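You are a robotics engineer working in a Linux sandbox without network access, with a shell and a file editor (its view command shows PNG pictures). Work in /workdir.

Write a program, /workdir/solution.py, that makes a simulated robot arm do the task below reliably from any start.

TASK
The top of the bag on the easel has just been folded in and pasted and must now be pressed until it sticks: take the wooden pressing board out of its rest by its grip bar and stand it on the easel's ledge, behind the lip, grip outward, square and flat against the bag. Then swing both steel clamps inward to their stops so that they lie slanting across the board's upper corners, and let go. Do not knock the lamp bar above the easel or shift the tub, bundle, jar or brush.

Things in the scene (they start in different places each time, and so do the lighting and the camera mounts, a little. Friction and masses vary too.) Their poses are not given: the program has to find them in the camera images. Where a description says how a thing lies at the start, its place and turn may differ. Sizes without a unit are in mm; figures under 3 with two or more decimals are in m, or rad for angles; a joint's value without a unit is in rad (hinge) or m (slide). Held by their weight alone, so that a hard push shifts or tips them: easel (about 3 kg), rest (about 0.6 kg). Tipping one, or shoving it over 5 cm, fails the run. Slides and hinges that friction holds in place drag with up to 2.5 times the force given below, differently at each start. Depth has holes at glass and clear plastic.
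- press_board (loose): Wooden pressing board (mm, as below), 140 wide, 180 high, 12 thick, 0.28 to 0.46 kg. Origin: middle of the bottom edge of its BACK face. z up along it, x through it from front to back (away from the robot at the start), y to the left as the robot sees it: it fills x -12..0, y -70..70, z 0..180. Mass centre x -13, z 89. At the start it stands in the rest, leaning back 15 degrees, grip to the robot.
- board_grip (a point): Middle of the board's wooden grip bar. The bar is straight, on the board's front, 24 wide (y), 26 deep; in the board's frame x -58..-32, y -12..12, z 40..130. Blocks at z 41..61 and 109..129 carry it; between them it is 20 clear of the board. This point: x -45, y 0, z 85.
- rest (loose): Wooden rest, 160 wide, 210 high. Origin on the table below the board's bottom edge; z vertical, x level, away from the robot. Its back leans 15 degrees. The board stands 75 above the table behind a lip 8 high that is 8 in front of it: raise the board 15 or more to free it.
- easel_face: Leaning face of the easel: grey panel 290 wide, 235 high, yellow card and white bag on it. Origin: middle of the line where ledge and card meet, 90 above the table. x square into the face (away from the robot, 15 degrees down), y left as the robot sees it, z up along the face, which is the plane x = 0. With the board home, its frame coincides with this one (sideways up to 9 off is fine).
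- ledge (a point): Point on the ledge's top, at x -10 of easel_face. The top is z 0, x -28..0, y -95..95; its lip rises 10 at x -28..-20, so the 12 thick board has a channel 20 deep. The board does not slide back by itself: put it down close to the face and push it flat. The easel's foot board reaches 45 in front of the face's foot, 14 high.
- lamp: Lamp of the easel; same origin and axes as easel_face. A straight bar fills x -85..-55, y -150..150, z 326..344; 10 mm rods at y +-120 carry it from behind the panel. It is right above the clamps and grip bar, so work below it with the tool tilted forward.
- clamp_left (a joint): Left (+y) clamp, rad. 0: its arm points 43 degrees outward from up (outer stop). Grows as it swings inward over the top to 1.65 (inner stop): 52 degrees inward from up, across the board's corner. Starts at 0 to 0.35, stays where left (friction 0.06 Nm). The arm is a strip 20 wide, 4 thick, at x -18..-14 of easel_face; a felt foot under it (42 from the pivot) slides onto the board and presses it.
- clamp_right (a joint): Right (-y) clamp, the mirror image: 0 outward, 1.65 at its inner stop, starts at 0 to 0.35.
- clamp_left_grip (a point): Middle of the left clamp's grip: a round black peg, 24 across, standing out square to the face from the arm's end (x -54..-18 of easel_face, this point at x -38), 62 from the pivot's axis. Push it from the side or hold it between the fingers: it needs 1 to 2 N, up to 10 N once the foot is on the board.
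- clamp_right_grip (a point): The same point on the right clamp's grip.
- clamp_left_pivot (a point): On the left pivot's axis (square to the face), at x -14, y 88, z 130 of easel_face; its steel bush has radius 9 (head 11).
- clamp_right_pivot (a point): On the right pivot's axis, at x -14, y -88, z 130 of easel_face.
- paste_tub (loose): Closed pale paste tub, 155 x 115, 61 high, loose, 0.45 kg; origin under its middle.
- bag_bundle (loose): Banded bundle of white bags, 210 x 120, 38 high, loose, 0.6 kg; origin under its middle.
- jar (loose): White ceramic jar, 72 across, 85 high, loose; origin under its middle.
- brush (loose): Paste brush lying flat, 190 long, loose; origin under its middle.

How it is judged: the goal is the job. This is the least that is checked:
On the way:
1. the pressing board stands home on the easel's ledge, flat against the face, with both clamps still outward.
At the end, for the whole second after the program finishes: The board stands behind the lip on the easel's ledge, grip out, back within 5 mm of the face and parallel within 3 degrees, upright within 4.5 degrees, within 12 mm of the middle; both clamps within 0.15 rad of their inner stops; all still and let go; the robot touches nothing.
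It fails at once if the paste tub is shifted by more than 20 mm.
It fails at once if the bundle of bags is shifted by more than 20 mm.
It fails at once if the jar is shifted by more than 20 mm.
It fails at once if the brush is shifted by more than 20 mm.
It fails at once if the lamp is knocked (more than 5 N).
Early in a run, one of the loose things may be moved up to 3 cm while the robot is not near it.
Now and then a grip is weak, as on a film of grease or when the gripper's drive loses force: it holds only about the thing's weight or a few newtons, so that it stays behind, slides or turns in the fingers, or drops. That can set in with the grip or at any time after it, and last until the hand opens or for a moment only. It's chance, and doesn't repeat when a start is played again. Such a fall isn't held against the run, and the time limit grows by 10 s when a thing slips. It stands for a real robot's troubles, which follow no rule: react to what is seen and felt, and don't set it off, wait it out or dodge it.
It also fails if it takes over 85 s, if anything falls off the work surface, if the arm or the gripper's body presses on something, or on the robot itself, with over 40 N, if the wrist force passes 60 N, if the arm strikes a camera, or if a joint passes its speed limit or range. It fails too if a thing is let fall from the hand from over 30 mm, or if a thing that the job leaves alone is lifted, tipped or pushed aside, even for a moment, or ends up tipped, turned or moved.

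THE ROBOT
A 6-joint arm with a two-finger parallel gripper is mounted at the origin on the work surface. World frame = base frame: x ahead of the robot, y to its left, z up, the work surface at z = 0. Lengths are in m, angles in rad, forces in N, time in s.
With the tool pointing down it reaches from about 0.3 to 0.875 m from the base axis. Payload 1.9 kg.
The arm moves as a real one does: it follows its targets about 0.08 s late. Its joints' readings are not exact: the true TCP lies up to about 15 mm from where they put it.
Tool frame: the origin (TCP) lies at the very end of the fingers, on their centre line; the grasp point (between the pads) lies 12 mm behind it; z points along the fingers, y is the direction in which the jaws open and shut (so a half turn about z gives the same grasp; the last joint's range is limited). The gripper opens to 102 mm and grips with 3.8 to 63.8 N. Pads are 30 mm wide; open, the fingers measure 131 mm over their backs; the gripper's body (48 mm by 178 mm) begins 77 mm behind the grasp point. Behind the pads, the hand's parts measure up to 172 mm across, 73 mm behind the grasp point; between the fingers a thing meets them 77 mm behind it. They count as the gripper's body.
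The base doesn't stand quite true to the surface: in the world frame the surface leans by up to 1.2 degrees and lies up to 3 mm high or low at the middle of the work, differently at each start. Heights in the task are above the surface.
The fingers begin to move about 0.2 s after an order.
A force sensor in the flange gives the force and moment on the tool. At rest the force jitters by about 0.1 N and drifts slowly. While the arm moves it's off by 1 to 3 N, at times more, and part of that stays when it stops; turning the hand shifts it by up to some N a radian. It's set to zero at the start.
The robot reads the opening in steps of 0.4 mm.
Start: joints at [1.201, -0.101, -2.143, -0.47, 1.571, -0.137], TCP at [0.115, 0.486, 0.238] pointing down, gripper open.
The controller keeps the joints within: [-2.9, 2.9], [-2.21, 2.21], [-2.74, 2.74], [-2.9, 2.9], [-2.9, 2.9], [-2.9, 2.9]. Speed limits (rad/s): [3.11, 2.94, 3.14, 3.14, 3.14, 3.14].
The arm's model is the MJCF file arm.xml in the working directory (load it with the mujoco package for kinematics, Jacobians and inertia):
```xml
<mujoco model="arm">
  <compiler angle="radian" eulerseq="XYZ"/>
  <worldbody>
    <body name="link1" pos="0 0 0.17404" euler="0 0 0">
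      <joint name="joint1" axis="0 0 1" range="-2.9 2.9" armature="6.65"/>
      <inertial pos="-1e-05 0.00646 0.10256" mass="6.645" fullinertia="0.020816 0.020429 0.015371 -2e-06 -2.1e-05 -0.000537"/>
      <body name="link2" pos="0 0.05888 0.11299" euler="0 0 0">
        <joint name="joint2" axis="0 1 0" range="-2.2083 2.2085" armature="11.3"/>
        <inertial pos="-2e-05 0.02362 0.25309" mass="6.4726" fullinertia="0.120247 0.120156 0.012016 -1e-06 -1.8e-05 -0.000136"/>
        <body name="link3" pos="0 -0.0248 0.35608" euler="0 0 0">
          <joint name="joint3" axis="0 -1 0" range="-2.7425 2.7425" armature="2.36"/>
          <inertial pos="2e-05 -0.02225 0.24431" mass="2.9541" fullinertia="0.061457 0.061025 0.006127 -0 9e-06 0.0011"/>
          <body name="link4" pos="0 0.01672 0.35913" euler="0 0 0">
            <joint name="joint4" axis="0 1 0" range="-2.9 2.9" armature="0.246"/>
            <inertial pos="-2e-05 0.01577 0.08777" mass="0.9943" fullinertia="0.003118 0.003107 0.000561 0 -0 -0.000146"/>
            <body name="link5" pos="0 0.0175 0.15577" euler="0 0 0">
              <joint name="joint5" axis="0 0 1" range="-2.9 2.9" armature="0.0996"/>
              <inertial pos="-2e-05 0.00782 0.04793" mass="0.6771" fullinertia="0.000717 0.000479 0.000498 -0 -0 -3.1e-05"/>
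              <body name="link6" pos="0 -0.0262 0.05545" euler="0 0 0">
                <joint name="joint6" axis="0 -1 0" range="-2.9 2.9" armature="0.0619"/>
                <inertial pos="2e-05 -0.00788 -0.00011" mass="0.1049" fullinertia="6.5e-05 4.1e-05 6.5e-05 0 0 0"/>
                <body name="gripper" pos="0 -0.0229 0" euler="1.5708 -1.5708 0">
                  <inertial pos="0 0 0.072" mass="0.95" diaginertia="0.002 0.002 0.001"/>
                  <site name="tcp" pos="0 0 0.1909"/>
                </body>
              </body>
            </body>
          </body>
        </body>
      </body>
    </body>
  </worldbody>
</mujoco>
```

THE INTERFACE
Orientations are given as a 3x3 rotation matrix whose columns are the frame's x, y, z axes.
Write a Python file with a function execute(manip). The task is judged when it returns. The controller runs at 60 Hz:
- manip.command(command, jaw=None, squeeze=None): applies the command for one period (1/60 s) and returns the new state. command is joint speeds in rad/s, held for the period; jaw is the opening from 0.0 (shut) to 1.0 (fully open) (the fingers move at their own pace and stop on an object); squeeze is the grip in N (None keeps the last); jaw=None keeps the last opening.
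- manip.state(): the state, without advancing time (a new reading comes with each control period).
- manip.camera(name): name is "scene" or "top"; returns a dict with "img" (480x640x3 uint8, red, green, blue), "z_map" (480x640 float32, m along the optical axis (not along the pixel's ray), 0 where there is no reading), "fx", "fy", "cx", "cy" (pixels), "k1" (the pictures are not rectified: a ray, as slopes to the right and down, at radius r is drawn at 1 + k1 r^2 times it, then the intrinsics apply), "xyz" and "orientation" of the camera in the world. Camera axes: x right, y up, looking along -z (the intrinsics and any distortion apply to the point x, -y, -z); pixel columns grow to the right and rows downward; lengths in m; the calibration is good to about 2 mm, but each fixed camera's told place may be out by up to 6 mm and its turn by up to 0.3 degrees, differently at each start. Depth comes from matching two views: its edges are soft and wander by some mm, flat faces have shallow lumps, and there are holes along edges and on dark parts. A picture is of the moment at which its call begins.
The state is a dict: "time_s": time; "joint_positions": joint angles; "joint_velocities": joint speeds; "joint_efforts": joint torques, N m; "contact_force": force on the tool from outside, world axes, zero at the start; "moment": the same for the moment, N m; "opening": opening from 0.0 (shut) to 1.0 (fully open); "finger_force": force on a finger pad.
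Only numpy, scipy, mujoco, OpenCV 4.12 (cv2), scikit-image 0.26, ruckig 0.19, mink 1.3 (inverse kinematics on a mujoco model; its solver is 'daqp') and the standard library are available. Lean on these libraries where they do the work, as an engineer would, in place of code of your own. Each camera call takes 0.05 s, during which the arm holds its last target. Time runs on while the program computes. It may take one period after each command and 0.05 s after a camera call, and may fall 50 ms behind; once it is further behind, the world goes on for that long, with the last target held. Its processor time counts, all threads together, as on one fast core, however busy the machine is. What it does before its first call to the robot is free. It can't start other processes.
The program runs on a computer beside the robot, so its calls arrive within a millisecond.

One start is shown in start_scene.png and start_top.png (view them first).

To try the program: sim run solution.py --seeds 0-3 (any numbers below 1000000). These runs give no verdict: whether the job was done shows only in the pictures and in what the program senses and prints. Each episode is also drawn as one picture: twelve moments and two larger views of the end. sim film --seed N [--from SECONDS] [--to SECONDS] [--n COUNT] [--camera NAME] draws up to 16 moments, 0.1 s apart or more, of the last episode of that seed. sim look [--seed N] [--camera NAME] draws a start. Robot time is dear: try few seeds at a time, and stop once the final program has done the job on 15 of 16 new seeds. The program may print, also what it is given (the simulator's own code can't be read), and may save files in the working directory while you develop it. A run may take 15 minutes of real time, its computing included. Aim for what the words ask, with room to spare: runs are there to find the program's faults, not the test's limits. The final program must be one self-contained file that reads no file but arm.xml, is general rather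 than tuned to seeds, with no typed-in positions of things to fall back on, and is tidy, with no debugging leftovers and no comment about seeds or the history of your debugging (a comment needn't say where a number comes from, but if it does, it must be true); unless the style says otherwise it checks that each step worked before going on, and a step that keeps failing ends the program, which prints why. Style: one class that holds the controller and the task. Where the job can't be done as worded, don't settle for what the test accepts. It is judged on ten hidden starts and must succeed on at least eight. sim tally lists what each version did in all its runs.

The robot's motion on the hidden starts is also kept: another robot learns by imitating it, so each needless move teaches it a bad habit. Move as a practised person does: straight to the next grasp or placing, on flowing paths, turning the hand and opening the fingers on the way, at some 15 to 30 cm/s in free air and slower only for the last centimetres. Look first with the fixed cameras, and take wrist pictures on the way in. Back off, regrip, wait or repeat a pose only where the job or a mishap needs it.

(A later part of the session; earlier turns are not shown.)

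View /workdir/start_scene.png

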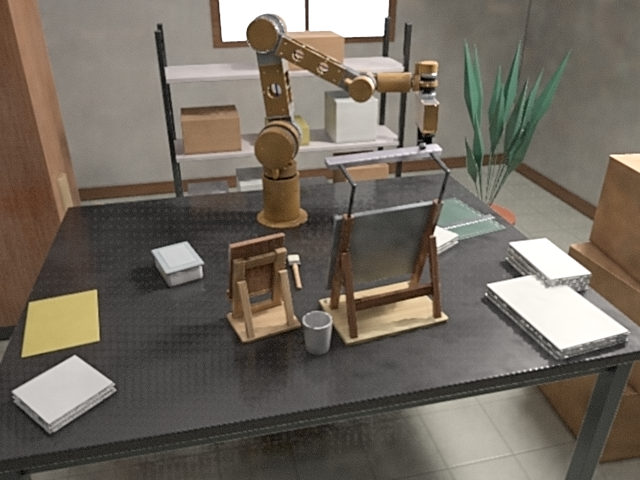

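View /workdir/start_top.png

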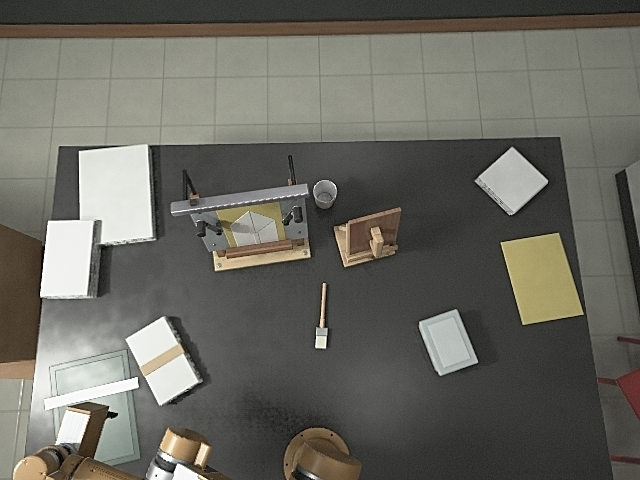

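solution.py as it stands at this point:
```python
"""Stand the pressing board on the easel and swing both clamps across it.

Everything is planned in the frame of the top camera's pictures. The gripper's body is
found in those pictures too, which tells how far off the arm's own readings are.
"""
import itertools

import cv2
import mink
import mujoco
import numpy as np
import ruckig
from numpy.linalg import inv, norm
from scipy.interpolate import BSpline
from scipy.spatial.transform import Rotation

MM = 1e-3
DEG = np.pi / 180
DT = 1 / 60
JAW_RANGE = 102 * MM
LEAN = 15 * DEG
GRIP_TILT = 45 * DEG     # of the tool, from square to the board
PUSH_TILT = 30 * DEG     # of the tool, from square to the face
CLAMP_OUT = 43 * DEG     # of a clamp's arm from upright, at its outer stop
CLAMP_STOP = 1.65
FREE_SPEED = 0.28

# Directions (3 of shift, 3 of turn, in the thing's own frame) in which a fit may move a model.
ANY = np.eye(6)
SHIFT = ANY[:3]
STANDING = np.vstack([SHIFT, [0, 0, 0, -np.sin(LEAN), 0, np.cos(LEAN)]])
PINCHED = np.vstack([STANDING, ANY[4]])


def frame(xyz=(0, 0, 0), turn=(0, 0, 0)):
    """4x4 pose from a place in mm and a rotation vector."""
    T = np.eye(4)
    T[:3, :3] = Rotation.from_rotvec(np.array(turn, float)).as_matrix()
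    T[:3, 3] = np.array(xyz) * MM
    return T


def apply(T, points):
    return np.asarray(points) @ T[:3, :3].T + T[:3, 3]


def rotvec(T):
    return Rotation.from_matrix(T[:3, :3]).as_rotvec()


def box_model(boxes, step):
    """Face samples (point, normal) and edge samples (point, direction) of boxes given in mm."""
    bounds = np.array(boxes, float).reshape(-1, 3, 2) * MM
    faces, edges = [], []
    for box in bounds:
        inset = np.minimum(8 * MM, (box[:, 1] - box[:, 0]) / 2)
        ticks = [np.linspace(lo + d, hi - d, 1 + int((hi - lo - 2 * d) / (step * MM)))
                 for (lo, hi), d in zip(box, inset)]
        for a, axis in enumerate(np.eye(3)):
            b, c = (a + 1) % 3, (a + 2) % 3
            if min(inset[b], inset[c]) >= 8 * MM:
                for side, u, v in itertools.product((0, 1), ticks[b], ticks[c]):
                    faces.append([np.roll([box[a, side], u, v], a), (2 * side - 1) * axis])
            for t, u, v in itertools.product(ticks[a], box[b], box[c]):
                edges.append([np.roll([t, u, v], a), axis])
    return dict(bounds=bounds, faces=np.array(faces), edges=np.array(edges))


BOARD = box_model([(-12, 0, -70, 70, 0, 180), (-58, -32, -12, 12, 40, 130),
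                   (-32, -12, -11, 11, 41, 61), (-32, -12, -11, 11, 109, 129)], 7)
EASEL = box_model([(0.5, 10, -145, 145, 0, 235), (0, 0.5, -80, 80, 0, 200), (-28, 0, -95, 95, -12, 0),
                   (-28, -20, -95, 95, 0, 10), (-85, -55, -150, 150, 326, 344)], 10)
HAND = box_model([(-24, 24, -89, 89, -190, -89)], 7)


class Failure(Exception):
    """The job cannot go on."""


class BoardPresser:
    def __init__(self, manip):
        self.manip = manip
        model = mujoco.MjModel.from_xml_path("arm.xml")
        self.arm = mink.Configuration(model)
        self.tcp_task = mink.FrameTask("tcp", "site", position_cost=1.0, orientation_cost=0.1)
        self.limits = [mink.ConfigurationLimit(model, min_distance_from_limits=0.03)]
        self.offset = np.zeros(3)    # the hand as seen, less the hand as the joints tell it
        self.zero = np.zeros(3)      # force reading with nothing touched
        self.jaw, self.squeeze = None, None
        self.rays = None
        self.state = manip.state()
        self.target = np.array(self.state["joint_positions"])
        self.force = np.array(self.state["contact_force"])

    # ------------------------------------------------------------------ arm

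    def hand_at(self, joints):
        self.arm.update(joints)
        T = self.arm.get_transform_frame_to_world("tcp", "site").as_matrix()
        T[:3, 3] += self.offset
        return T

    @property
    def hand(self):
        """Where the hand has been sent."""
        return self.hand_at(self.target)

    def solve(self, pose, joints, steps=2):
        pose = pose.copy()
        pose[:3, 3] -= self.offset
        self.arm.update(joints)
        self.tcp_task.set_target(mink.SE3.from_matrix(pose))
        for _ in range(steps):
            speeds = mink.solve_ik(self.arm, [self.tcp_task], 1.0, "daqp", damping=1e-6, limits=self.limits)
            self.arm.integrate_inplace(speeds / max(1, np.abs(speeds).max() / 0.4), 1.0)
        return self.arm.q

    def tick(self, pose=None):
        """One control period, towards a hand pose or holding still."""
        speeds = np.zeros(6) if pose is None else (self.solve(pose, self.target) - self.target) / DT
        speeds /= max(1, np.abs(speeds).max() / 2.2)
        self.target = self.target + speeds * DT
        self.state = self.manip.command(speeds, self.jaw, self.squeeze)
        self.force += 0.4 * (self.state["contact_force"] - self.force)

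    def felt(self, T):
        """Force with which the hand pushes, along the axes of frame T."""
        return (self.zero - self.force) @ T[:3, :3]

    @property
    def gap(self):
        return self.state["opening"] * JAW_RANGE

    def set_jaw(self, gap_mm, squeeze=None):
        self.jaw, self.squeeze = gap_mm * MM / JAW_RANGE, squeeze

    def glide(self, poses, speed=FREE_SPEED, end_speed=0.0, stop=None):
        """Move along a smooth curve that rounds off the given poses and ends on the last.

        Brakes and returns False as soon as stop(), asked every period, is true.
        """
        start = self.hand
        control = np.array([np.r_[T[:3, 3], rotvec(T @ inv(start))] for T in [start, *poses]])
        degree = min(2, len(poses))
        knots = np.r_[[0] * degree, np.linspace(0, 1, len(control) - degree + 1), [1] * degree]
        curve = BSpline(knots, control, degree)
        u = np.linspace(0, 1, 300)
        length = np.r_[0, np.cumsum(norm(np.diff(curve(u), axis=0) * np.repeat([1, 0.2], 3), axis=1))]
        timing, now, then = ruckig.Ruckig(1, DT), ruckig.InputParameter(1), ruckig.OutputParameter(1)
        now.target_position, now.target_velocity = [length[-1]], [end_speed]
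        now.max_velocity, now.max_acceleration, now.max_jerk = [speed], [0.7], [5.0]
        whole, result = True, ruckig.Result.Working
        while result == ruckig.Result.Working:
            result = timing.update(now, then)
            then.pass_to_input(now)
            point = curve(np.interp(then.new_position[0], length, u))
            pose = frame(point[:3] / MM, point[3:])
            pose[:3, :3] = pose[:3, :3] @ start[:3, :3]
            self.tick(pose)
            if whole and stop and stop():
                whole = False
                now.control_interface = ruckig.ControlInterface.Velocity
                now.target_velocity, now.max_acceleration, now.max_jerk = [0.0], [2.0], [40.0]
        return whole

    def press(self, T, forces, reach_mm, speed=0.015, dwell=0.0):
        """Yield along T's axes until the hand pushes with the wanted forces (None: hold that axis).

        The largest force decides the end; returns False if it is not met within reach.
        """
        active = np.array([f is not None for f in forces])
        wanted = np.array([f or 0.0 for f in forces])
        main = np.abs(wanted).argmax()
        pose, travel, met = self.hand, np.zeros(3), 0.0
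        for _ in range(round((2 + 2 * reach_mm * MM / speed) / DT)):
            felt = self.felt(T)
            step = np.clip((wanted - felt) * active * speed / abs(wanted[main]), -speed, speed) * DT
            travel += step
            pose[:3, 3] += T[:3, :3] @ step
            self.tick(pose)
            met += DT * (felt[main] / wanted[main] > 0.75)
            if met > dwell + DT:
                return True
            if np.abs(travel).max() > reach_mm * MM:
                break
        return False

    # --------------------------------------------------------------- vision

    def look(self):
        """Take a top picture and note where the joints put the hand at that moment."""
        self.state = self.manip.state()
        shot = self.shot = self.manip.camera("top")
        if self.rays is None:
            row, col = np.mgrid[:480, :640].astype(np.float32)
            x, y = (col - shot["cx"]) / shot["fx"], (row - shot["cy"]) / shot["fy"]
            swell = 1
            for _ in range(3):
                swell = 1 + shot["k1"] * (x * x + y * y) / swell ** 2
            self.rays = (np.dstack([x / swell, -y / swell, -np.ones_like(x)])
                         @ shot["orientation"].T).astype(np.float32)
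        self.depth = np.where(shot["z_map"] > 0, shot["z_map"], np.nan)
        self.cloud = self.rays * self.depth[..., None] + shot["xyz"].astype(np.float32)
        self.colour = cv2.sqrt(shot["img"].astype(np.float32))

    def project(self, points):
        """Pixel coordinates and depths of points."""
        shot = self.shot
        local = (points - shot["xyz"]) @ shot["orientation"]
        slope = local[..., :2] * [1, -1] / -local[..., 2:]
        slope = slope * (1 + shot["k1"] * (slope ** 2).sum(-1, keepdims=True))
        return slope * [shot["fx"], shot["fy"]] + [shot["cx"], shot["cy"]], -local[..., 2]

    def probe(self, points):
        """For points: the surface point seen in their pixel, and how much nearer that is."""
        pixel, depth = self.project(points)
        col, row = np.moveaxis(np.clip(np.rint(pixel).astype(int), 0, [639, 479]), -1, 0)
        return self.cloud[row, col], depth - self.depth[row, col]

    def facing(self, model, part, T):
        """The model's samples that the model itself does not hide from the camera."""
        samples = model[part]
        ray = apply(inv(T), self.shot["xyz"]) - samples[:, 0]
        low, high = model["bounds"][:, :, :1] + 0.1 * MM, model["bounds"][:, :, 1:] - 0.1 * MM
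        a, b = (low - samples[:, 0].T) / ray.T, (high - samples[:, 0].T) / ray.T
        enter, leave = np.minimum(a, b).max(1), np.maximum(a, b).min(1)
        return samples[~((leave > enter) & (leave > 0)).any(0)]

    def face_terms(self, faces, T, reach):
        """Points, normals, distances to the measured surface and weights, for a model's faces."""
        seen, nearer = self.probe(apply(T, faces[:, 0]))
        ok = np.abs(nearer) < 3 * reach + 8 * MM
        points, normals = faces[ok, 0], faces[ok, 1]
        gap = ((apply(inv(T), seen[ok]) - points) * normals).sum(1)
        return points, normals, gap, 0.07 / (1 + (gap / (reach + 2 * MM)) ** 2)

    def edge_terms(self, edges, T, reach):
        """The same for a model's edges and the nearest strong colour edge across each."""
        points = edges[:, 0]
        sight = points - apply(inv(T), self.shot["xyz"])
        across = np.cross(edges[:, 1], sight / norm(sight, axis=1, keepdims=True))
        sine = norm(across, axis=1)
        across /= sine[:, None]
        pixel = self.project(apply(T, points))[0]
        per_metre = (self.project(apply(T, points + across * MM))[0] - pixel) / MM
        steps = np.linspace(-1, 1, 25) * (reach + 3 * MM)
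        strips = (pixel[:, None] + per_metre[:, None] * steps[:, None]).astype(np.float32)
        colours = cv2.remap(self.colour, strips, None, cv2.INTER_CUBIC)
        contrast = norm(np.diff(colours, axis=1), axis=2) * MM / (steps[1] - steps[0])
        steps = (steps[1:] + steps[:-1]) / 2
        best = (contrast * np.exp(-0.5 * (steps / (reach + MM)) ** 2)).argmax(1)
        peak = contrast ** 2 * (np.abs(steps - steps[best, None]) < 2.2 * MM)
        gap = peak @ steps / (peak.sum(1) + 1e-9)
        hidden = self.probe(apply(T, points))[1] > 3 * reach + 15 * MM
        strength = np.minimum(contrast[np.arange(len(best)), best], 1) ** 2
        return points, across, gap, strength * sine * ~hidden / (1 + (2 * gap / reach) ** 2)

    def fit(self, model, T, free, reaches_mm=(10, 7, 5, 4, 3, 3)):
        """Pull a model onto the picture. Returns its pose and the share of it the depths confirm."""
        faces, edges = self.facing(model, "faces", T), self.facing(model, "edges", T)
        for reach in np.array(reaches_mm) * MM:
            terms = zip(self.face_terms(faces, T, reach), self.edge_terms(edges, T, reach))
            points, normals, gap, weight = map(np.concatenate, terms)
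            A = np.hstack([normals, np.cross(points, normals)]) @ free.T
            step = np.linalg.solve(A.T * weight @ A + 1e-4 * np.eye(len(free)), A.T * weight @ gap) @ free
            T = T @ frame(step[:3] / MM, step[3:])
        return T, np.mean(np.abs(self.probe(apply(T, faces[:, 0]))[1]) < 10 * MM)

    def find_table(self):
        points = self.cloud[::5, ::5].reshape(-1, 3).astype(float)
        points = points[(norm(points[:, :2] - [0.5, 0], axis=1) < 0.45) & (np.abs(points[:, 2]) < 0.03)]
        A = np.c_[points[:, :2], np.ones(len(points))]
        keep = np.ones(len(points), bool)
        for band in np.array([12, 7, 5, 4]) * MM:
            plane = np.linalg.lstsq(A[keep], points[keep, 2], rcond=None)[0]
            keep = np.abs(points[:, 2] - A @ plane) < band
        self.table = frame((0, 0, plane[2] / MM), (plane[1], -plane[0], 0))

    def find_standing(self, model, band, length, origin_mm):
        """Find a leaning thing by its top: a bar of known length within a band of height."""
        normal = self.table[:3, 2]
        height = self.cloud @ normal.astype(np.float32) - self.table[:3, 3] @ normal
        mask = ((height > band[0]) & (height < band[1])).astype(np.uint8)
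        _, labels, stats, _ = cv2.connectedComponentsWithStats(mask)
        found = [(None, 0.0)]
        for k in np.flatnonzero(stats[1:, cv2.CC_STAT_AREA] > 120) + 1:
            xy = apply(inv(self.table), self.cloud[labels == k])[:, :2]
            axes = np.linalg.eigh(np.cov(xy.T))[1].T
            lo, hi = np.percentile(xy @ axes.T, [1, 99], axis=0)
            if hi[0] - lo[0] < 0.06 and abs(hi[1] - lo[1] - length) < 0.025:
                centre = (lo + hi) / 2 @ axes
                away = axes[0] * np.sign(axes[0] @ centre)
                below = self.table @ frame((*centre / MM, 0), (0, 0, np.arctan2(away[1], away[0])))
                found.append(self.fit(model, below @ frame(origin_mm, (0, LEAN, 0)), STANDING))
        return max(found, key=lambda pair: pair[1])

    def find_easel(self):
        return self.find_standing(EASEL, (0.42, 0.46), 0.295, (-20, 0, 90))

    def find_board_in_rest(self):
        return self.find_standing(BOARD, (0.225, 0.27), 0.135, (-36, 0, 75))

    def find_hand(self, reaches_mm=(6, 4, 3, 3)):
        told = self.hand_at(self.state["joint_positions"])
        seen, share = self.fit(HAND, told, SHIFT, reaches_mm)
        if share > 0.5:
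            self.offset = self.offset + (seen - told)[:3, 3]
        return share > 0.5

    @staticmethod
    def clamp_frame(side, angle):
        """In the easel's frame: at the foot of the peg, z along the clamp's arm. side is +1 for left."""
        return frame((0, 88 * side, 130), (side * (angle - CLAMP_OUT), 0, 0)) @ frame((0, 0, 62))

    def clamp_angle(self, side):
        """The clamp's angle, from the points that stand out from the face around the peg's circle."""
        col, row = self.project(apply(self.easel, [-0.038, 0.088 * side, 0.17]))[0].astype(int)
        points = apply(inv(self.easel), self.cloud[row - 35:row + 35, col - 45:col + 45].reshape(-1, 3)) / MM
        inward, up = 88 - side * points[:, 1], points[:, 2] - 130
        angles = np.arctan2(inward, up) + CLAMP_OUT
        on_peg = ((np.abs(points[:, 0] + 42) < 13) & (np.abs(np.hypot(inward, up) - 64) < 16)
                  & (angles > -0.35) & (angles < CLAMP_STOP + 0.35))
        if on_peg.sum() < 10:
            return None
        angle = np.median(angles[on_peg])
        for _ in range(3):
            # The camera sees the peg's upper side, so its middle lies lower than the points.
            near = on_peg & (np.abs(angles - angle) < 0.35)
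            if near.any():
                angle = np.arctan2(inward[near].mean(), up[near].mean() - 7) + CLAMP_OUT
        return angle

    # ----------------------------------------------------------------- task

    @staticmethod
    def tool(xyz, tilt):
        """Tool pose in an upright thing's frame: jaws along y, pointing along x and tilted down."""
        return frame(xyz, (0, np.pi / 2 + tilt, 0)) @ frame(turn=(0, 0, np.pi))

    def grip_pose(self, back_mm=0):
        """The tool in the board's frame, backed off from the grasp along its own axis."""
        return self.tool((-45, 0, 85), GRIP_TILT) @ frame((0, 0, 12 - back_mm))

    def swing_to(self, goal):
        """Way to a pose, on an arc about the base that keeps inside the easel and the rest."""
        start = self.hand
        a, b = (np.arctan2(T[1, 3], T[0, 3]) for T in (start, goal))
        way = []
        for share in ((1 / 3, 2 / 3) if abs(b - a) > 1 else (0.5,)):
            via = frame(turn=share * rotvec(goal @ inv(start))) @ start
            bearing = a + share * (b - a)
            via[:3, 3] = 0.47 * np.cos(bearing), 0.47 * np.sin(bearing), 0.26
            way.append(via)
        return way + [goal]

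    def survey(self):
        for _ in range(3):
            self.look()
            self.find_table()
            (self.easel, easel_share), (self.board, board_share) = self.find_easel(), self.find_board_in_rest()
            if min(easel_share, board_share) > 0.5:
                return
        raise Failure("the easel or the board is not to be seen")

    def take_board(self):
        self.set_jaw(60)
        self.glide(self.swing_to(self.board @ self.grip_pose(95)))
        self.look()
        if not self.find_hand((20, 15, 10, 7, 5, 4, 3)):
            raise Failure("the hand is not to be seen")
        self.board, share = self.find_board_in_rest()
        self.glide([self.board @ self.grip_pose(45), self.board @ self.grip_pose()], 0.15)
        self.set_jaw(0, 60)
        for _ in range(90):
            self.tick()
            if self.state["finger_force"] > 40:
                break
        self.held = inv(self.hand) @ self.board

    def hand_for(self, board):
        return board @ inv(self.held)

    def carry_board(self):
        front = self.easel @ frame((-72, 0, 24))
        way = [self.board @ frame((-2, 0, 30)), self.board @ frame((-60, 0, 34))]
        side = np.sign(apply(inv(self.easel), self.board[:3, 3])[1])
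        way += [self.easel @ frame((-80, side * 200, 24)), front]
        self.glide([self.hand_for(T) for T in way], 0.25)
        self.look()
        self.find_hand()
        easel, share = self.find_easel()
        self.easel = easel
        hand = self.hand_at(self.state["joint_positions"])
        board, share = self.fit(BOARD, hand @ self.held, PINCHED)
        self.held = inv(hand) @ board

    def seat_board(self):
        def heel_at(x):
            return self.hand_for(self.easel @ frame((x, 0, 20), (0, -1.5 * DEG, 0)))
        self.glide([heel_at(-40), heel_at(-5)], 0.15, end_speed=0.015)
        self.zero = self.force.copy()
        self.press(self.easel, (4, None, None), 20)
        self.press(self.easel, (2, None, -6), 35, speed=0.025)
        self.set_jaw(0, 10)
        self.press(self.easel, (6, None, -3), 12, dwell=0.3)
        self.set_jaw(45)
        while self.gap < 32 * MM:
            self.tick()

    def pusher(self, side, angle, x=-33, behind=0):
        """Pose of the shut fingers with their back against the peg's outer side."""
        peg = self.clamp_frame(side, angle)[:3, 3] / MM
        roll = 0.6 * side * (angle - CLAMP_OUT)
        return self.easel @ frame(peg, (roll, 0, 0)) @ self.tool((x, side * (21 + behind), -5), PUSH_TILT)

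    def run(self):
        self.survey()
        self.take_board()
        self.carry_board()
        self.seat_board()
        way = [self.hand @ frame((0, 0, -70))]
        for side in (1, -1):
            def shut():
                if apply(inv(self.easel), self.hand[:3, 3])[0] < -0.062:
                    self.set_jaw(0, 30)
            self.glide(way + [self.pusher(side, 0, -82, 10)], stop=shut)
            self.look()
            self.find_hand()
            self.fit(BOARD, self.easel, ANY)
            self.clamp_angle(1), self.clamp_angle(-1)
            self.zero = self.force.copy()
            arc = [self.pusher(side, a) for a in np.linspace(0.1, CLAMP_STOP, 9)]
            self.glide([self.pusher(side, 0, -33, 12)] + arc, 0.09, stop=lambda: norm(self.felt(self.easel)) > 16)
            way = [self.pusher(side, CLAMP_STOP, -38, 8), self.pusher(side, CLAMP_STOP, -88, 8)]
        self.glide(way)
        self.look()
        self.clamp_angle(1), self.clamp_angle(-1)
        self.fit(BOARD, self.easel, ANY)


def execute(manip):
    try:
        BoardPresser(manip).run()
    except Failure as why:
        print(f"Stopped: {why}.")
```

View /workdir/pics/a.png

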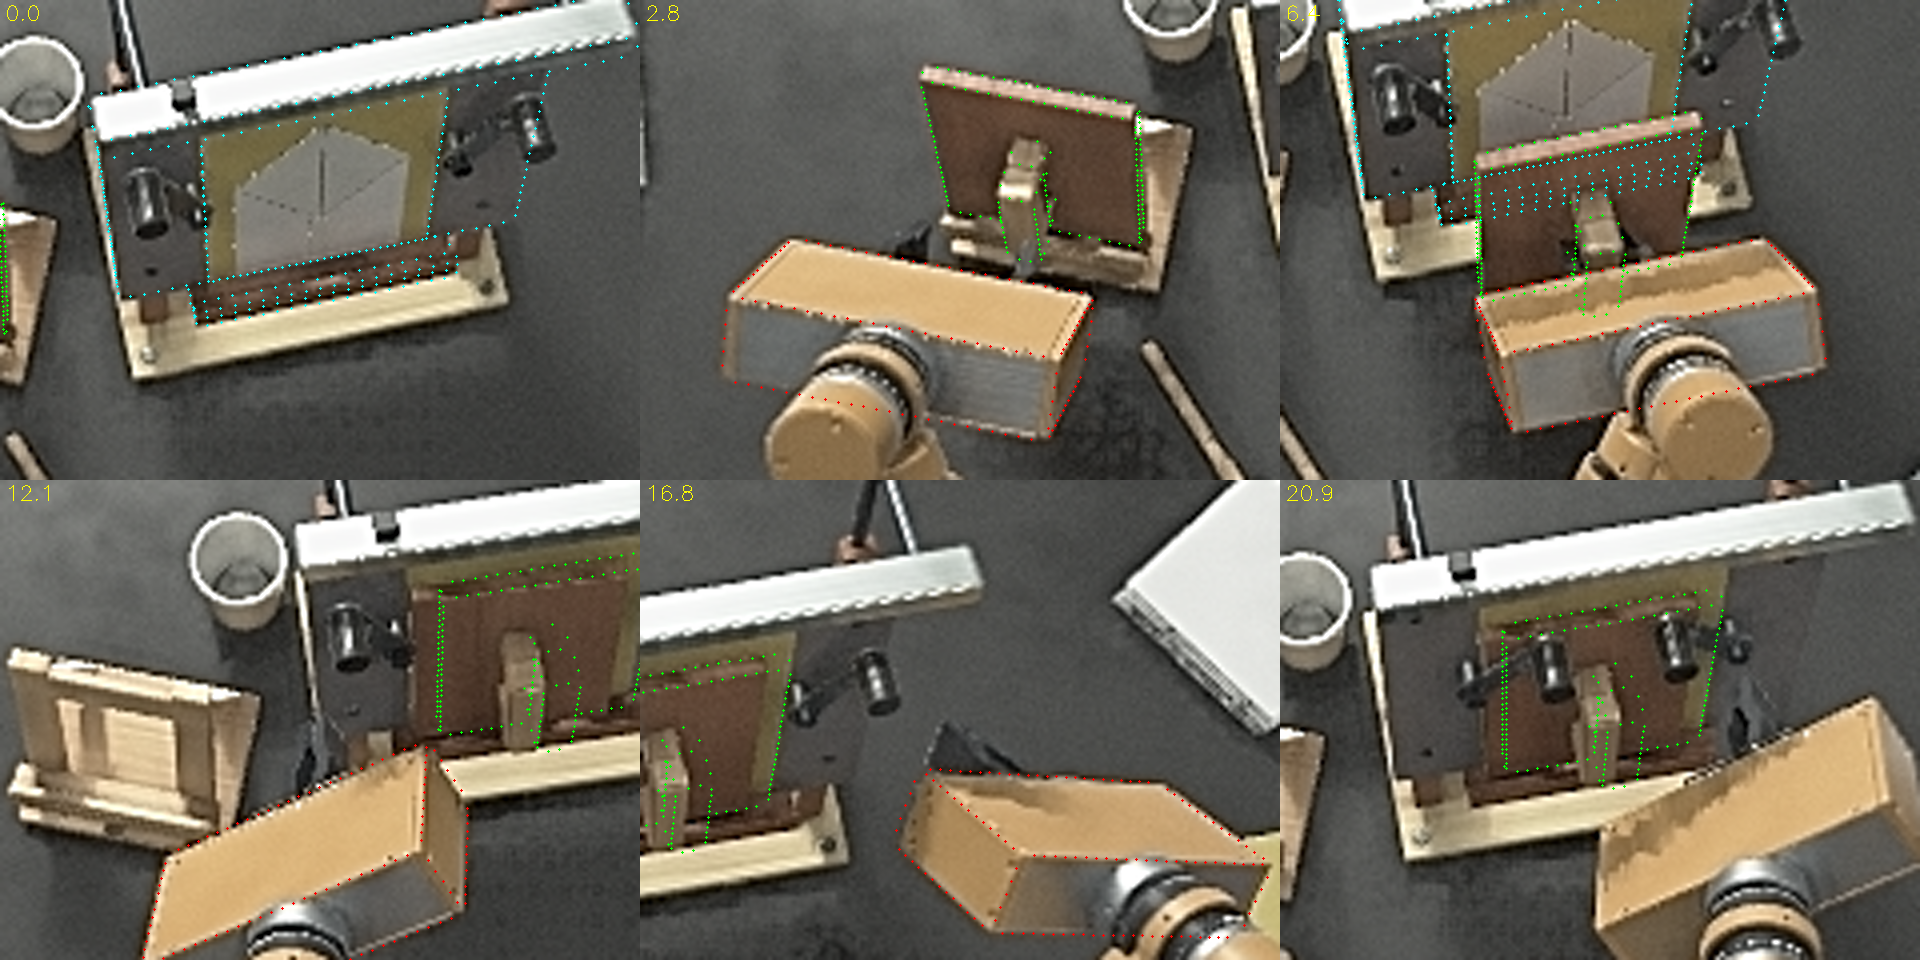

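```bash
cd /workdir; cat > ed.py <<'E'
import re
s=open('solution.py').read()
a=s.index('    def press(');b=s.index('    # --------------------------------------------------------------- vision')
s=s[:a]+'''    def touch(self, direction, force, reach_mm, speed):
        """Creep on until the push has grown by force. Returns False if nothing is met within reach."""
        pose, before = self.hand, self.force.copy()
        for _ in range(round(reach_mm * MM / speed / DT)):
            pose[:3, 3] += direction * speed * DT
            self.tick(pose)
            if (before - self.force) @ direction > force:
                pose[:3, 3] -= direction * speed * LAG
                self.tick(pose)
                return True
        return False

    def wait(self, done, seconds):
        for _ in range(round(seconds / DT)):
            self.tick()
            if done():
                return True
        return False

'''+s[b:]
s=s.replace('JAW_RANGE =','LAG = 0.08\nJAW_RANGE =')
s=s.replace('''        length = np.r_[0, np.cumsum(norm(np.diff(curve(u), axis=0) * np.repeat([1, 0.2], 3), axis=1))]
''','''        strides = norm(np.diff(curve(u), axis=0).reshape(-1, 2, 3), axis=2) * [1, 0.12]
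        length = np.r_[0, np.cumsum(strides.max(1))]
''')
a=s.index('    def seat_board(');b=s.index('def execute')
s=s[:a]+'''    def seat_board(self):
        def heel_at(x, z):
            return self.hand_for(self.easel @ frame((x, 0, z), (0, -1 * DEG, 0)))
        inward, _, up = self.easel[:3, :3].T
        self.glide([heel_at(-30, 24), heel_at(-3, 24), heel_at(-3, 12), heel_at(-3, 5)], 0.12, end_speed=0.02)
        self.touch(-up, 3.5, 16, 0.02)
        self.set_jaw(0, 15)
        self.touch(inward, 5.5, 20, 0.009)
        self.set_jaw(60)
        self.wait(lambda: self.gap > 32 * MM, 1.0)

    def pusher(self, side, angle, x=-33, behind=0):
        """Pose of the shut fingers with their back against the peg's outer side."""
        peg = self.clamp_frame(side, angle)[:3, 3] / MM
        roll = 0.6 * side * (angle - CLAMP_OUT)
        return self.easel @ frame(peg, (roll, 0, 0)) @ self.tool((x, side * (21 + behind), -5), PUSH_TILT)

    def run(self):
        self.survey()
        self.take_board()
        self.carry_board()
        self.seat_board()
        way = [self.hand @ frame((0, 0, -50)), self.hand @ frame((0, 0, -80))]
        for side in (1, -1):
            def shut():
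                if apply(inv(self.easel), self.hand[:3, 3])[0] < -0.075:
                    self.set_jaw(0, 30)
            self.glide(way + [self.pusher(side, 0, -82, 10)], stop=shut)
            self.look()
            self.find_hand()
            self.easel, _ = self.fit(EASEL, self.easel, STANDING)
            self.fit(BOARD, self.easel, STANDING)
            self.clamp_angle(1), self.clamp_angle(-1)
            self.zero = self.force.copy()
            arc = [self.pusher(side, a) for a in np.linspace(0.1, CLAMP_STOP - 0.1, 9)]
            self.glide([self.pusher(side, 0, -33, 12)] + arc, 0.11, 0.02, stop=lambda: norm(self.felt(self.easel)) > 20)
            onward = self.easel[:3, :3] @ self.clamp_frame(side, CLAMP_STOP)[:3, 1] * -side
            self.touch(onward, 5, 15, 0.02)
            way = [self.pusher(side, CLAMP_STOP, -36, 10), self.pusher(side, CLAMP_STOP, -72, 10), self.pusher(side, CLAMP_STOP, -92, 10)]
        self.glide(way)
        self.look()
        self.easel, _ = self.fit(EASEL, self.easel, STANDING)
        self.clamp_angle(1), self.clamp_angle(-1)
        self.fit(BOARD, self.easel, STANDING)


'''+s[b:]
open('solution.py','w').write(s)
s=open('dev.py').read()
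a=s.index('    def press');b=s.index('def execute')
s=s[:a]+'''    def touch(s,*a,**k):
        s.tag='touch%d'%len(s.log);h=s.hand;r=super().touch(*a,**k);s.p('touch',r,'went %.1f'%(1000*norm((s.hand-h)[:3,3])),show(inv(s.easel)@s.hand_at(s.state['joint_positions'])@s.held)[:3]);s.tag='';return r
'''+s[b:]
open('dev.py','w').write(s)
E
python ed.py; sim run dev.py --seeds 0;sim run dev.py --seeds 5;sim run dev.py --seeds 8
```

```text
seed 0: ran (19.43 s)
  peaks (forces smoothed over 0.04 s; joint_speed as a share of its limit): {'wrist_N': 15.91, 'joint_speed': 0.4}
  printed:
    0.05  fit E [544.9 203.7 100.2] moved [ 0.7  4.  -1.2  0.1 -0.  -0.4] 0.69
    0.05  fit B [ 561.  -115.5   79.5] moved [-0.4  0.6 -3.2  0.2  0.  -0.7] 0.87
    0.05  fit B [ 56.2 -20.6 134.6] moved [-3.  -1.7 50.9 -0.5 -0.   1.7] 0.07
    3.25 glide True gap 59.8 ff 0.0 [-6.2  9.2 -6.9]
    3.30  fit H [ 503.1 -112.1  258.7] moved [10.7 -3.2 -8.9 -0.   0.   0. ] 0.7
    3.30  offset [ 5.   2.8 13.1]
    3.30  fit B [ 560.7 -115.4   80.9] moved [-1.6  1.2 -2.1  0.2 -0.  -0.6] 0.85
    4.35 glide True gap 59.8 ff 0.0 [-6.2  8.8 -5.3]
    6.83 glide True gap 23.7 ff 59.9 [-6.4  8.8 -3.2]
    6.88  fit H [466.2 209.1 226.3] moved [-0.3 -0.1 -0.3  0.   0.  -0. ] 0.75
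    6.88  offset [ 4.7  3.  13.2]
    6.88  fit E [547.3 186.6 100.5] moved [ 0.2  3.  -0.7  0.   0.  -0.1] 0.54
    6.88  fit B [476.5 211.5 135.3] moved [-3.   2.1 -8.8  0.1  2.2 -0.5] 0.71
    7.93 glide True gap 23.7 ff 59.9 [-6.4  8.1 -3.4]
    8.68 touch True went 13.1 [-2.2  0.2 -6.4]
    9.40 touch True went 5.6 [ 3.5  1.  -5. ]
    11.03 glide True gap 0.4 ff 0.0 [-4.6  5.7 -7. ]
    11.08  fit H [519.6 344.3 276.7] moved [-0.5 -0.9 -2.6 -0.   0.  -0. ] 0.8
    11.08  offset [ 2.5  4.3 14.3]
    11.08  fit E [545.1 184.6 106.6] moved [-3.6 -2.   5.4 -0.1  0.   0.3] 0.24
    11.08  fit B [548.3 186.6  98.2] moved [ 5.2  2.1 -7.4  0.2 -0.  -0.8] 0.92
    11.08  clamp 1 -0.02
    11.08  clamp -1 0.13
    12.83 glide True gap 0.4 ff 0.7 [ 1.5  6.6 -2.4]
    13.35 touch True went 8.4 [ 21.1  96.8 110.2]
    14.90 glide True gap 0.4 ff 0.0 [ 0.4  7.5 -0.6]
    14.95  fit H [496.5  26.8 275.4] moved [-0.3  3.6  2.8  0.   0.  -0. ] 0.8
    14.95  offset [ 3.7  1.7 10.7]
    14.95  fit E [545.6 184.5 104.2] moved [ 1.1 -0.2 -2.2  0.1 -0.  -0.2] 0.26
    14.95  fit B [548.  187.1  96.6] moved [ 4.2  2.7 -6.8 -0.1  0.   0.3] 0.79
    14.95  clamp 1 1.73
    14.95  clamp -1 0.13
    16.70 glide True gap 0.4 ff 0.7 [ 0.9 -7.6 -1. ]
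    17.30 touch True went 10.1 [ 21.8 -91.5 106.5]
    18.08 glide True gap 0.4 ff 0.0 [ 0.2 -8.8 -0. ]
    18.13  fit E [548.3 185.5  98.4] moved [ 4.   1.1 -5.  -0.1 -0.   0.3] 0.38
    18.13  clamp 1 1.67
    18.13  clamp -1 1.67
    18.13  fit B [547.1 185.5 101.1] moved [-1.8 -0.   2.4  0.2 -0.  -0.8] 0.58
    qmin [-0.46, -0.36, -2.71, -2.23, 0.84, -0.36] qmax [1.2, 0.49, -2.05, -0.47, 1.93, 0.77]
seed 0 drawn, picture: /workdir/pics/film_13_0.png
1 run
seed 5: ran (19.5 s)
  peaks (forces smoothed over 0.04 s; joint_speed as a share of its limit): {'wrist_N': 16.2, 'joint_speed': 0.7}
  printed:
    0.05  fit E [ 528.8 -172.9   84.4] moved [-0.6 -2.  -0.3  0.   0.  -0.1] 0.72
    0.05  fit B [602.6 226.6  77.2] moved [ 0.3 -2.5  0.8  0.1  0.  -0.6] 0.84
    2.37 glide True gap 59.8 ff 0.0 [-0.9  2.1 -1. ]
    2.42  fit H [540.8 238.8 250.1] moved [ 2.6 -3.3 -6.1  0.   0.  -0. ] 0.74
    2.42  offset [-0.1  3.3  6.6]
    2.42  fit B [602.4 226.6  77.6] moved [-1.8 -2.2  0.6  0.   0.  -0. ] 0.85
    3.45 glide True gap 59.8 ff 0.0 [-1.   2.2 -0. ]
    6.25 glide True gap 23.7 ff 59.9 [ 1.4 -1.9  2.4]
    6.30  fit H [ 450.7 -170.6  208. ] moved [-0.9  2.7  2.4 -0.   0.   0. ] 0.7
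    6.30  offset [0.1 0.6 4. ]
    6.30  fit E [ 511.3 -290.    83. ] moved [-0.8 -2.1  0.4 -0.1  0.   0.2] 0.33
    6.30  fit B [ 465.5 -171.9  122.8] moved [-0.  -1.3 -1.8  0.1 -0.2 -0.3] 0.76
    7.97 glide True gap 23.7 ff 59.9 [2.1 2.3 3.8]
    8.77 touch False went 16.0 [-3.  -0.6 -8.9]
    9.05 touch True went 1.7 [ -2.3  -0.8 -11.5]
    10.68 glide True gap 0.4 ff 0.0 [ 2.7 -0.2  0.9]
    10.73  fit H [ 429.4 -162.2  269.5] moved [ 0.5 -0.1 -2.1 -0.  -0.  -0. ] 0.76
    10.73  offset [-1.1  0.7  5.8]
    10.73  fit E [ 513.7 -296.7   81.2] moved [ 0.5 -7.2 -1.6 -0.3  0.   0.9] 0.1
    10.73  fit B [ 516.7 -296.1   65.9] moved [  6.8  -0.7 -14.    1.7   0.   -6.2] 0.31
    10.73  clamp 1 None
    10.73  clamp -1 None
    12.47 glide True gap 0.4 ff 0.0 [-0.3  5.9 -0.4]
    13.22 touch False went 15.0 [ 22.6  85.1 109. ]
    14.78 glide True gap 0.4 ff 0.0 [ 0.5  6.1 -0.9]
    14.83  fit H [ 531.7 -460.2  253.5] moved [ 1.8 -0.4 -1.3 -0.   0.   0. ] 0.76
    14.83  offset [-0.5  0.3  7.9]
    14.83  fit E [ 514.9 -299.2   85.1] moved [-0.8 -2.6  3.9 -0.1  0.   0.5] 0.09
    14.83  fit B [ 515.8 -295.7   80.3] moved [ 3.3  2.8 -4.1  1.8  0.  -6.7] 0.24
    14.83  clamp 1 None
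    14.83  clamp -1 None
    16.60 glide True gap 0.4 ff 0.0 [-1.3 -7.1  3.3]
    17.35 touch False went 15.0 [ 22.6 -88.1 110.5]
    18.15 glide True gap 0.4 ff 0.0 [ 0.3 -6.4  2.4]
    18.20  fit E [ 515.3 -300.8   86. ] moved [-0.4 -1.7  0.9 -0.2 -0.   0.6] 0.08
    18.20  clamp 1 None
    18.20  clamp -1 None
    18.20  fit B [ 516.3 -299.5   68.6] moved [  5.7   0.5 -16.5   0.9   0.   -3.3] 0.21
    qmin [-1.07, -0.25, -2.71, -2.06, 1.3, -1.53] qmax [1.2, 0.54, -1.57, -0.3, 2.46, 0.55]
seed 5 drawn, picture: /workdir/pics/film_14_5.png
1 run
seed 8: ran (19.55 s)
  peaks (forces smoothed over 0.04 s; joint_speed as a share of its limit): {'wrist_N': 13.49, 'joint_speed': 0.34}
  printed:
    0.05  fit E [546.4 256.6  89.6] moved [-0.5  0.4 -1.2 -0.  -0.   0.1] 0.73
    0.05  fit B [ 610.7 -178.9   71.7] moved [ 0.7  0.  -3.7 -0.1 -0.   0.4] 0.91
    3.53 glide True gap 59.8 ff 0.0 [ 0.9 -9.1  4.5]
    3.58  fit H [ 550.2 -184.4  247.6] moved [ 6.   2.3 -7.4  0.   0.   0. ] 0.71
    3.58  offset [ 1.7 -2.2  9.4]
    3.58  fit B [ 610.4 -179.3   72.6] moved [-1.7 -1.1 -3.4 -0.1  0.   0.5] 0.89
    4.62 glide True gap 59.8 ff 0.0 [ 1.1 -9.3  4.5]
    7.50 glide True gap 23.7 ff 59.9 [ 0.2 -9.8  7.4]
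    7.55  fit H [469.1 250.  215. ] moved [-0.4 -2.1  1.1  0.   0.   0. ] 0.8
    7.55  offset [ 1.6 -0.1  8.2]
    7.55  fit E [561.5 259.7  88.4] moved [-0.4  1.1 -2.3 -0.1  0.   0.5] 0.62
    7.55  fit B [480.4 251.9 131.2] moved [-3.3  0.5 -1.2  0.   0.7 -0.1] 0.76
    8.67 glide True gap 23.7 ff 59.9 [-0.2 -9.2  9.1]
    9.10 touch True went 6.7 [-2.2  0.1 -0. ]
    9.63 touch True went 3.9 [1.6 0.9 0.4]
    11.27 glide True gap 0.4 ff 0.0 [ 0.1 -7.5  7. ]
    11.32  fit H [505.1 411.1 262.5] moved [-0.3 -0.5 -1.7  0.  -0.   0. ] 0.79
    11.32  offset [0.1 0.4 9. ]
    11.32  fit E [558.5 257.4  95.5] moved [-5.  -1.9  6.  -0.1 -0.   0.2] 0.34
    11.32  fit B [562.5 261.5  90.6] moved [ 5.6  3.6 -3.5 -0.1 -0.   0.2] 0.91
    11.32  clamp 1 0.15
    11.32  clamp -1 0.13
    13.05 glide True gap 0.4 ff 0.4 [-0.1 -2.4 -2.4]
    13.53 touch True went 7.7 [ 19.   92.2 115.8]
    15.08 glide True gap 0.4 ff 0.0 [ 0.  -2.2 -2.7]
    15.13  fit H [540.8  95.7 267.4] moved [-0.3  2.9  1.4  0.   0.   0. ] 0.8
    15.13  offset [ 0.7 -1.7  6.7]
    15.13  fit E [559.2 258.   93.1] moved [ 1.3  0.5 -2.1  0.1  0.  -0.4] 0.31
    15.13  fit B [560.9 260.4  89.6] moved [ 2.8  2.3 -2.9 -0.8 -0.   3.1] 0.81
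    15.13  clamp 1 1.73
    15.13  clamp -1 0.17
    16.88 glide True gap 0.4 ff 0.3 [-0.3  2.7  2.1]
    17.43 touch True went 9.1 [ 19.5 -90.3 114.1]
    18.20 glide True gap 0.4 ff 0.0 [0.3 3.4 2.1]
    18.25  fit E [560.8 258.3  89.1] moved [ 2.7  0.2 -3.4 -0.2  0.   0.7] 0.38
    18.25  clamp 1 1.69
    18.25  clamp -1 1.66
    18.25  fit B [559.6 259.9  87.3] moved [-0.5  1.7 -2.1 -0.1 -0.   0.4] 0.5
    qmin [-0.56, -0.37, -2.62, -2.12, 0.9, -0.55] qmax [1.2, 0.57, -1.96, -0.47, 1.96, 0.69]
seed 8 drawn, picture: /workdir/pics/film_15_8.png
1 run
```

```bash
cd /workdir; python an.py -2; sim film --seed 5 --from 1 --to 7 --n 12 --camera top; sim tally; python an.py -2 3.5 6.5 6
```

View /workdir/pics/a.png

```text
picture: /workdir/pics/part_0_5.png
version 1, cap.py: 8 runs, on seeds 0-7; peak wrist force 0 N, highest fall 0 mm, largest shift of a thing to be left alone 0 mm
version 2, probe.py: 3 runs, on seeds 0-1,5; peak wrist force 28 N, highest fall 0 mm, largest shift of a thing to be left alone 111 mm
version 3, dev.py: 1 runs, on seeds 1; peak wrist force 22 N, highest fall 0 mm, largest shift of a thing to be left alone 0 mm
version 4, dev.py: 3 runs, on seeds 0,5,8; peak wrist force 16 N, highest fall 38 mm, largest shift of a thing to be left alone 0 mm
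The program as it stands hasn't run.
3.52  [  1.7 406.3  71.5] [-0.1 -0.2  0.8] F [-1.1  1.6 -0.3] M [-7. 37. -7.] 59.8 0.0
3.62  [  1.6 406.6  73.8] [ 0.  -0.5 -1.5] F [-0.3  2.2 -0.9] M [ -8.  36. -11.] 59.8 0.0
3.72  [  1.5 406.7  74.4] [ 0.1 -0.6 -2.1] F [-0.9  2.3 -0.8] M [-7. 36. -9.] 49.9 0.0
3.82  [  1.5 406.8  74.5] [ 0.1 -0.7 -2.1] F [-0.9  9.  -3.2] M [-143.  -12. -119.] 23.7 61.0
3.92 glide223 [  1.6 406.7  74.6] [-0.1 -0.6 -1.4] F [ 1.9  1.8 -2.8] M [-27.  55.  -9.] 23.7 59.9
4.02 glide223 [  1.6 406.6  74.5] [-0.8 -0.6  4.2] F [-1.5  1.2 -0.5] M [-12.  32.   1.] 23.7 59.9
4.12 glide223 [  0.3 405.8  77.5] [-3.8  0.3 13. ] F [-2.3  1.9  4.9] M [ -3. 100. -10.] 23.7 59.9
4.22 glide223 [ -5.1 405.4  90.8] [-13.4   1.9  11.5] F [-5.   2.   2.3] M [-2. 71. -7.] 23.7 59.9
4.32 glide223 [-21.6 405.9 104.2] [-20.   -1.3   0.8] F [-3.3  1.9  0.9] M [ 1. 57. -7.] 23.7 59.9
4.42 glide223 [-45.1 402.  108. ] [-12.3 -16.5  -2.9] F [-1.9 -1.1  1.6] M [18. 89. 10.] 23.7 59.9
4.52 glide223 [-61.3 383.5 107.3] [ -7.  -20.4  -2.4] F [-0.2  0.6  2.8] M [ 3. 93.  0.] 23.7 59.9
4.62 glide223 [-71.  359.3 106. ] [ -6.  -19.7  -1.6] F [-2.6  0.1  2.8] M [ 3. 87. -8.] 23.7 59.9
4.72 glide223 [-78.9 334.9 104.9] [ -5.6 -19.2  -1.1] F [-1.8  0.9  2.9] M [-4. 88. -8.] 23.7 59.9
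4.82 glide223 [-85.9 310.7 104.1] [ -5.  -19.1  -1. ] F [-1.5  0.9  5.2] M [-3. 91. -7.] 23.7 59.9
4.92 glide223 [-92.1 286.4 103.4] [ -4.1 -19.3  -0.9] F [-1.2  0.8  4.6] M [-4. 95. -5.] 23.7 59.9
5.02 glide223 [-97.  261.9 102.9] [ -3.3 -19.4  -0.8] F [-2.1  0.3  4.2] M [-3. 88. -7.] 23.7 59.9
5.12 glide223 [-100.8  237.1  102.5] [ -2.7 -19.4  -0.8] F [-2.   0.5  2.2] M [-4. 91. -6.] 23.7 59.9
5.22 glide223 [-103.8  212.1  102.1] [ -2.1 -19.3  -0.7] F [-2.2  2.1  2.1] M [-6. 90. -7.] 23.7 59.9
5.32 glide223 [-106.1  187.6  102. ] [ -1.7 -19.7  -0.8] F [-1.9 -0.7  2.2] M [ 5. 83. 32.] 23.7 59.9
5.42 glide223 [-107.7  162.5  102.3] [ -1.3 -19.6  -1.3] F [-3.1 -0.5  3.2] M [ 8. 90. 28.] 23.7 59.9
5.52 glide223 [-108.9  137.5  102. ] [ -0.9 -19.5  -1.2] F [-1.1 -1.7  3.7] M [ 25. 102.  50.] 23.7 59.9
5.62 glide223 [-109.5  114.6  101.9] [ -0.7 -21.6  -1.2] F [-1.7 -4.8  4.7] M [ 56. 114. 103.] 23.7 59.9
5.72 glide223 [-110.3   88.1  101. ] [  0.2 -20.1  -0.4] F [ 0.9 -6.5  2.1] M [ 52. 109. 104.] 23.7 59.9
5.82 glide223 [-110.3   63.   101. ] [  0.5 -19.7  -0.4] F [ 0.3 -3.3 -0.2] M [41. 94. 82.] 23.7 59.9
5.92 glide223 [-110.1   38.5  101.2] [  0.7 -16.   -0.6] F [ 0.4 -2.   2.5] M [ 32. 109.  67.] 23.7 59.9
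6.02 glide223 [-109.8   18.   101.3] [ 0.9 -9.5 -0.8] F [ 0.8 -1.2  3.7] M [ 21. 122.  45.] 23.7 59.9
6.12 glide223 [-109.3    5.2  101.4] [ 0.7 -3.7 -0.9] F [-0.7 -1.6  3.8] M [ 16. 102.  46.] 23.7 59.9
6.22 glide223 [-108.9    0.   101.3] [ 0.3 -0.  -0.8] F [ 1.2 -1.7  2.3] M [ 21. 106.  52.] 23.7 59.9
6.37 glide369 [-48.9 134.8 113.8] [ 0.1 -0.1 -0.6] F [ 2.  -2.5  2.2] M [ 62. 111.  33.] 23.7 59.9
6.47 glide369 [-48.7 134.7 113.6] [-0.5 -3.5 -0.7] F [ 4.6 -3.8  2. ] M [ 78. 142.  31.] 23.7 59.9
```

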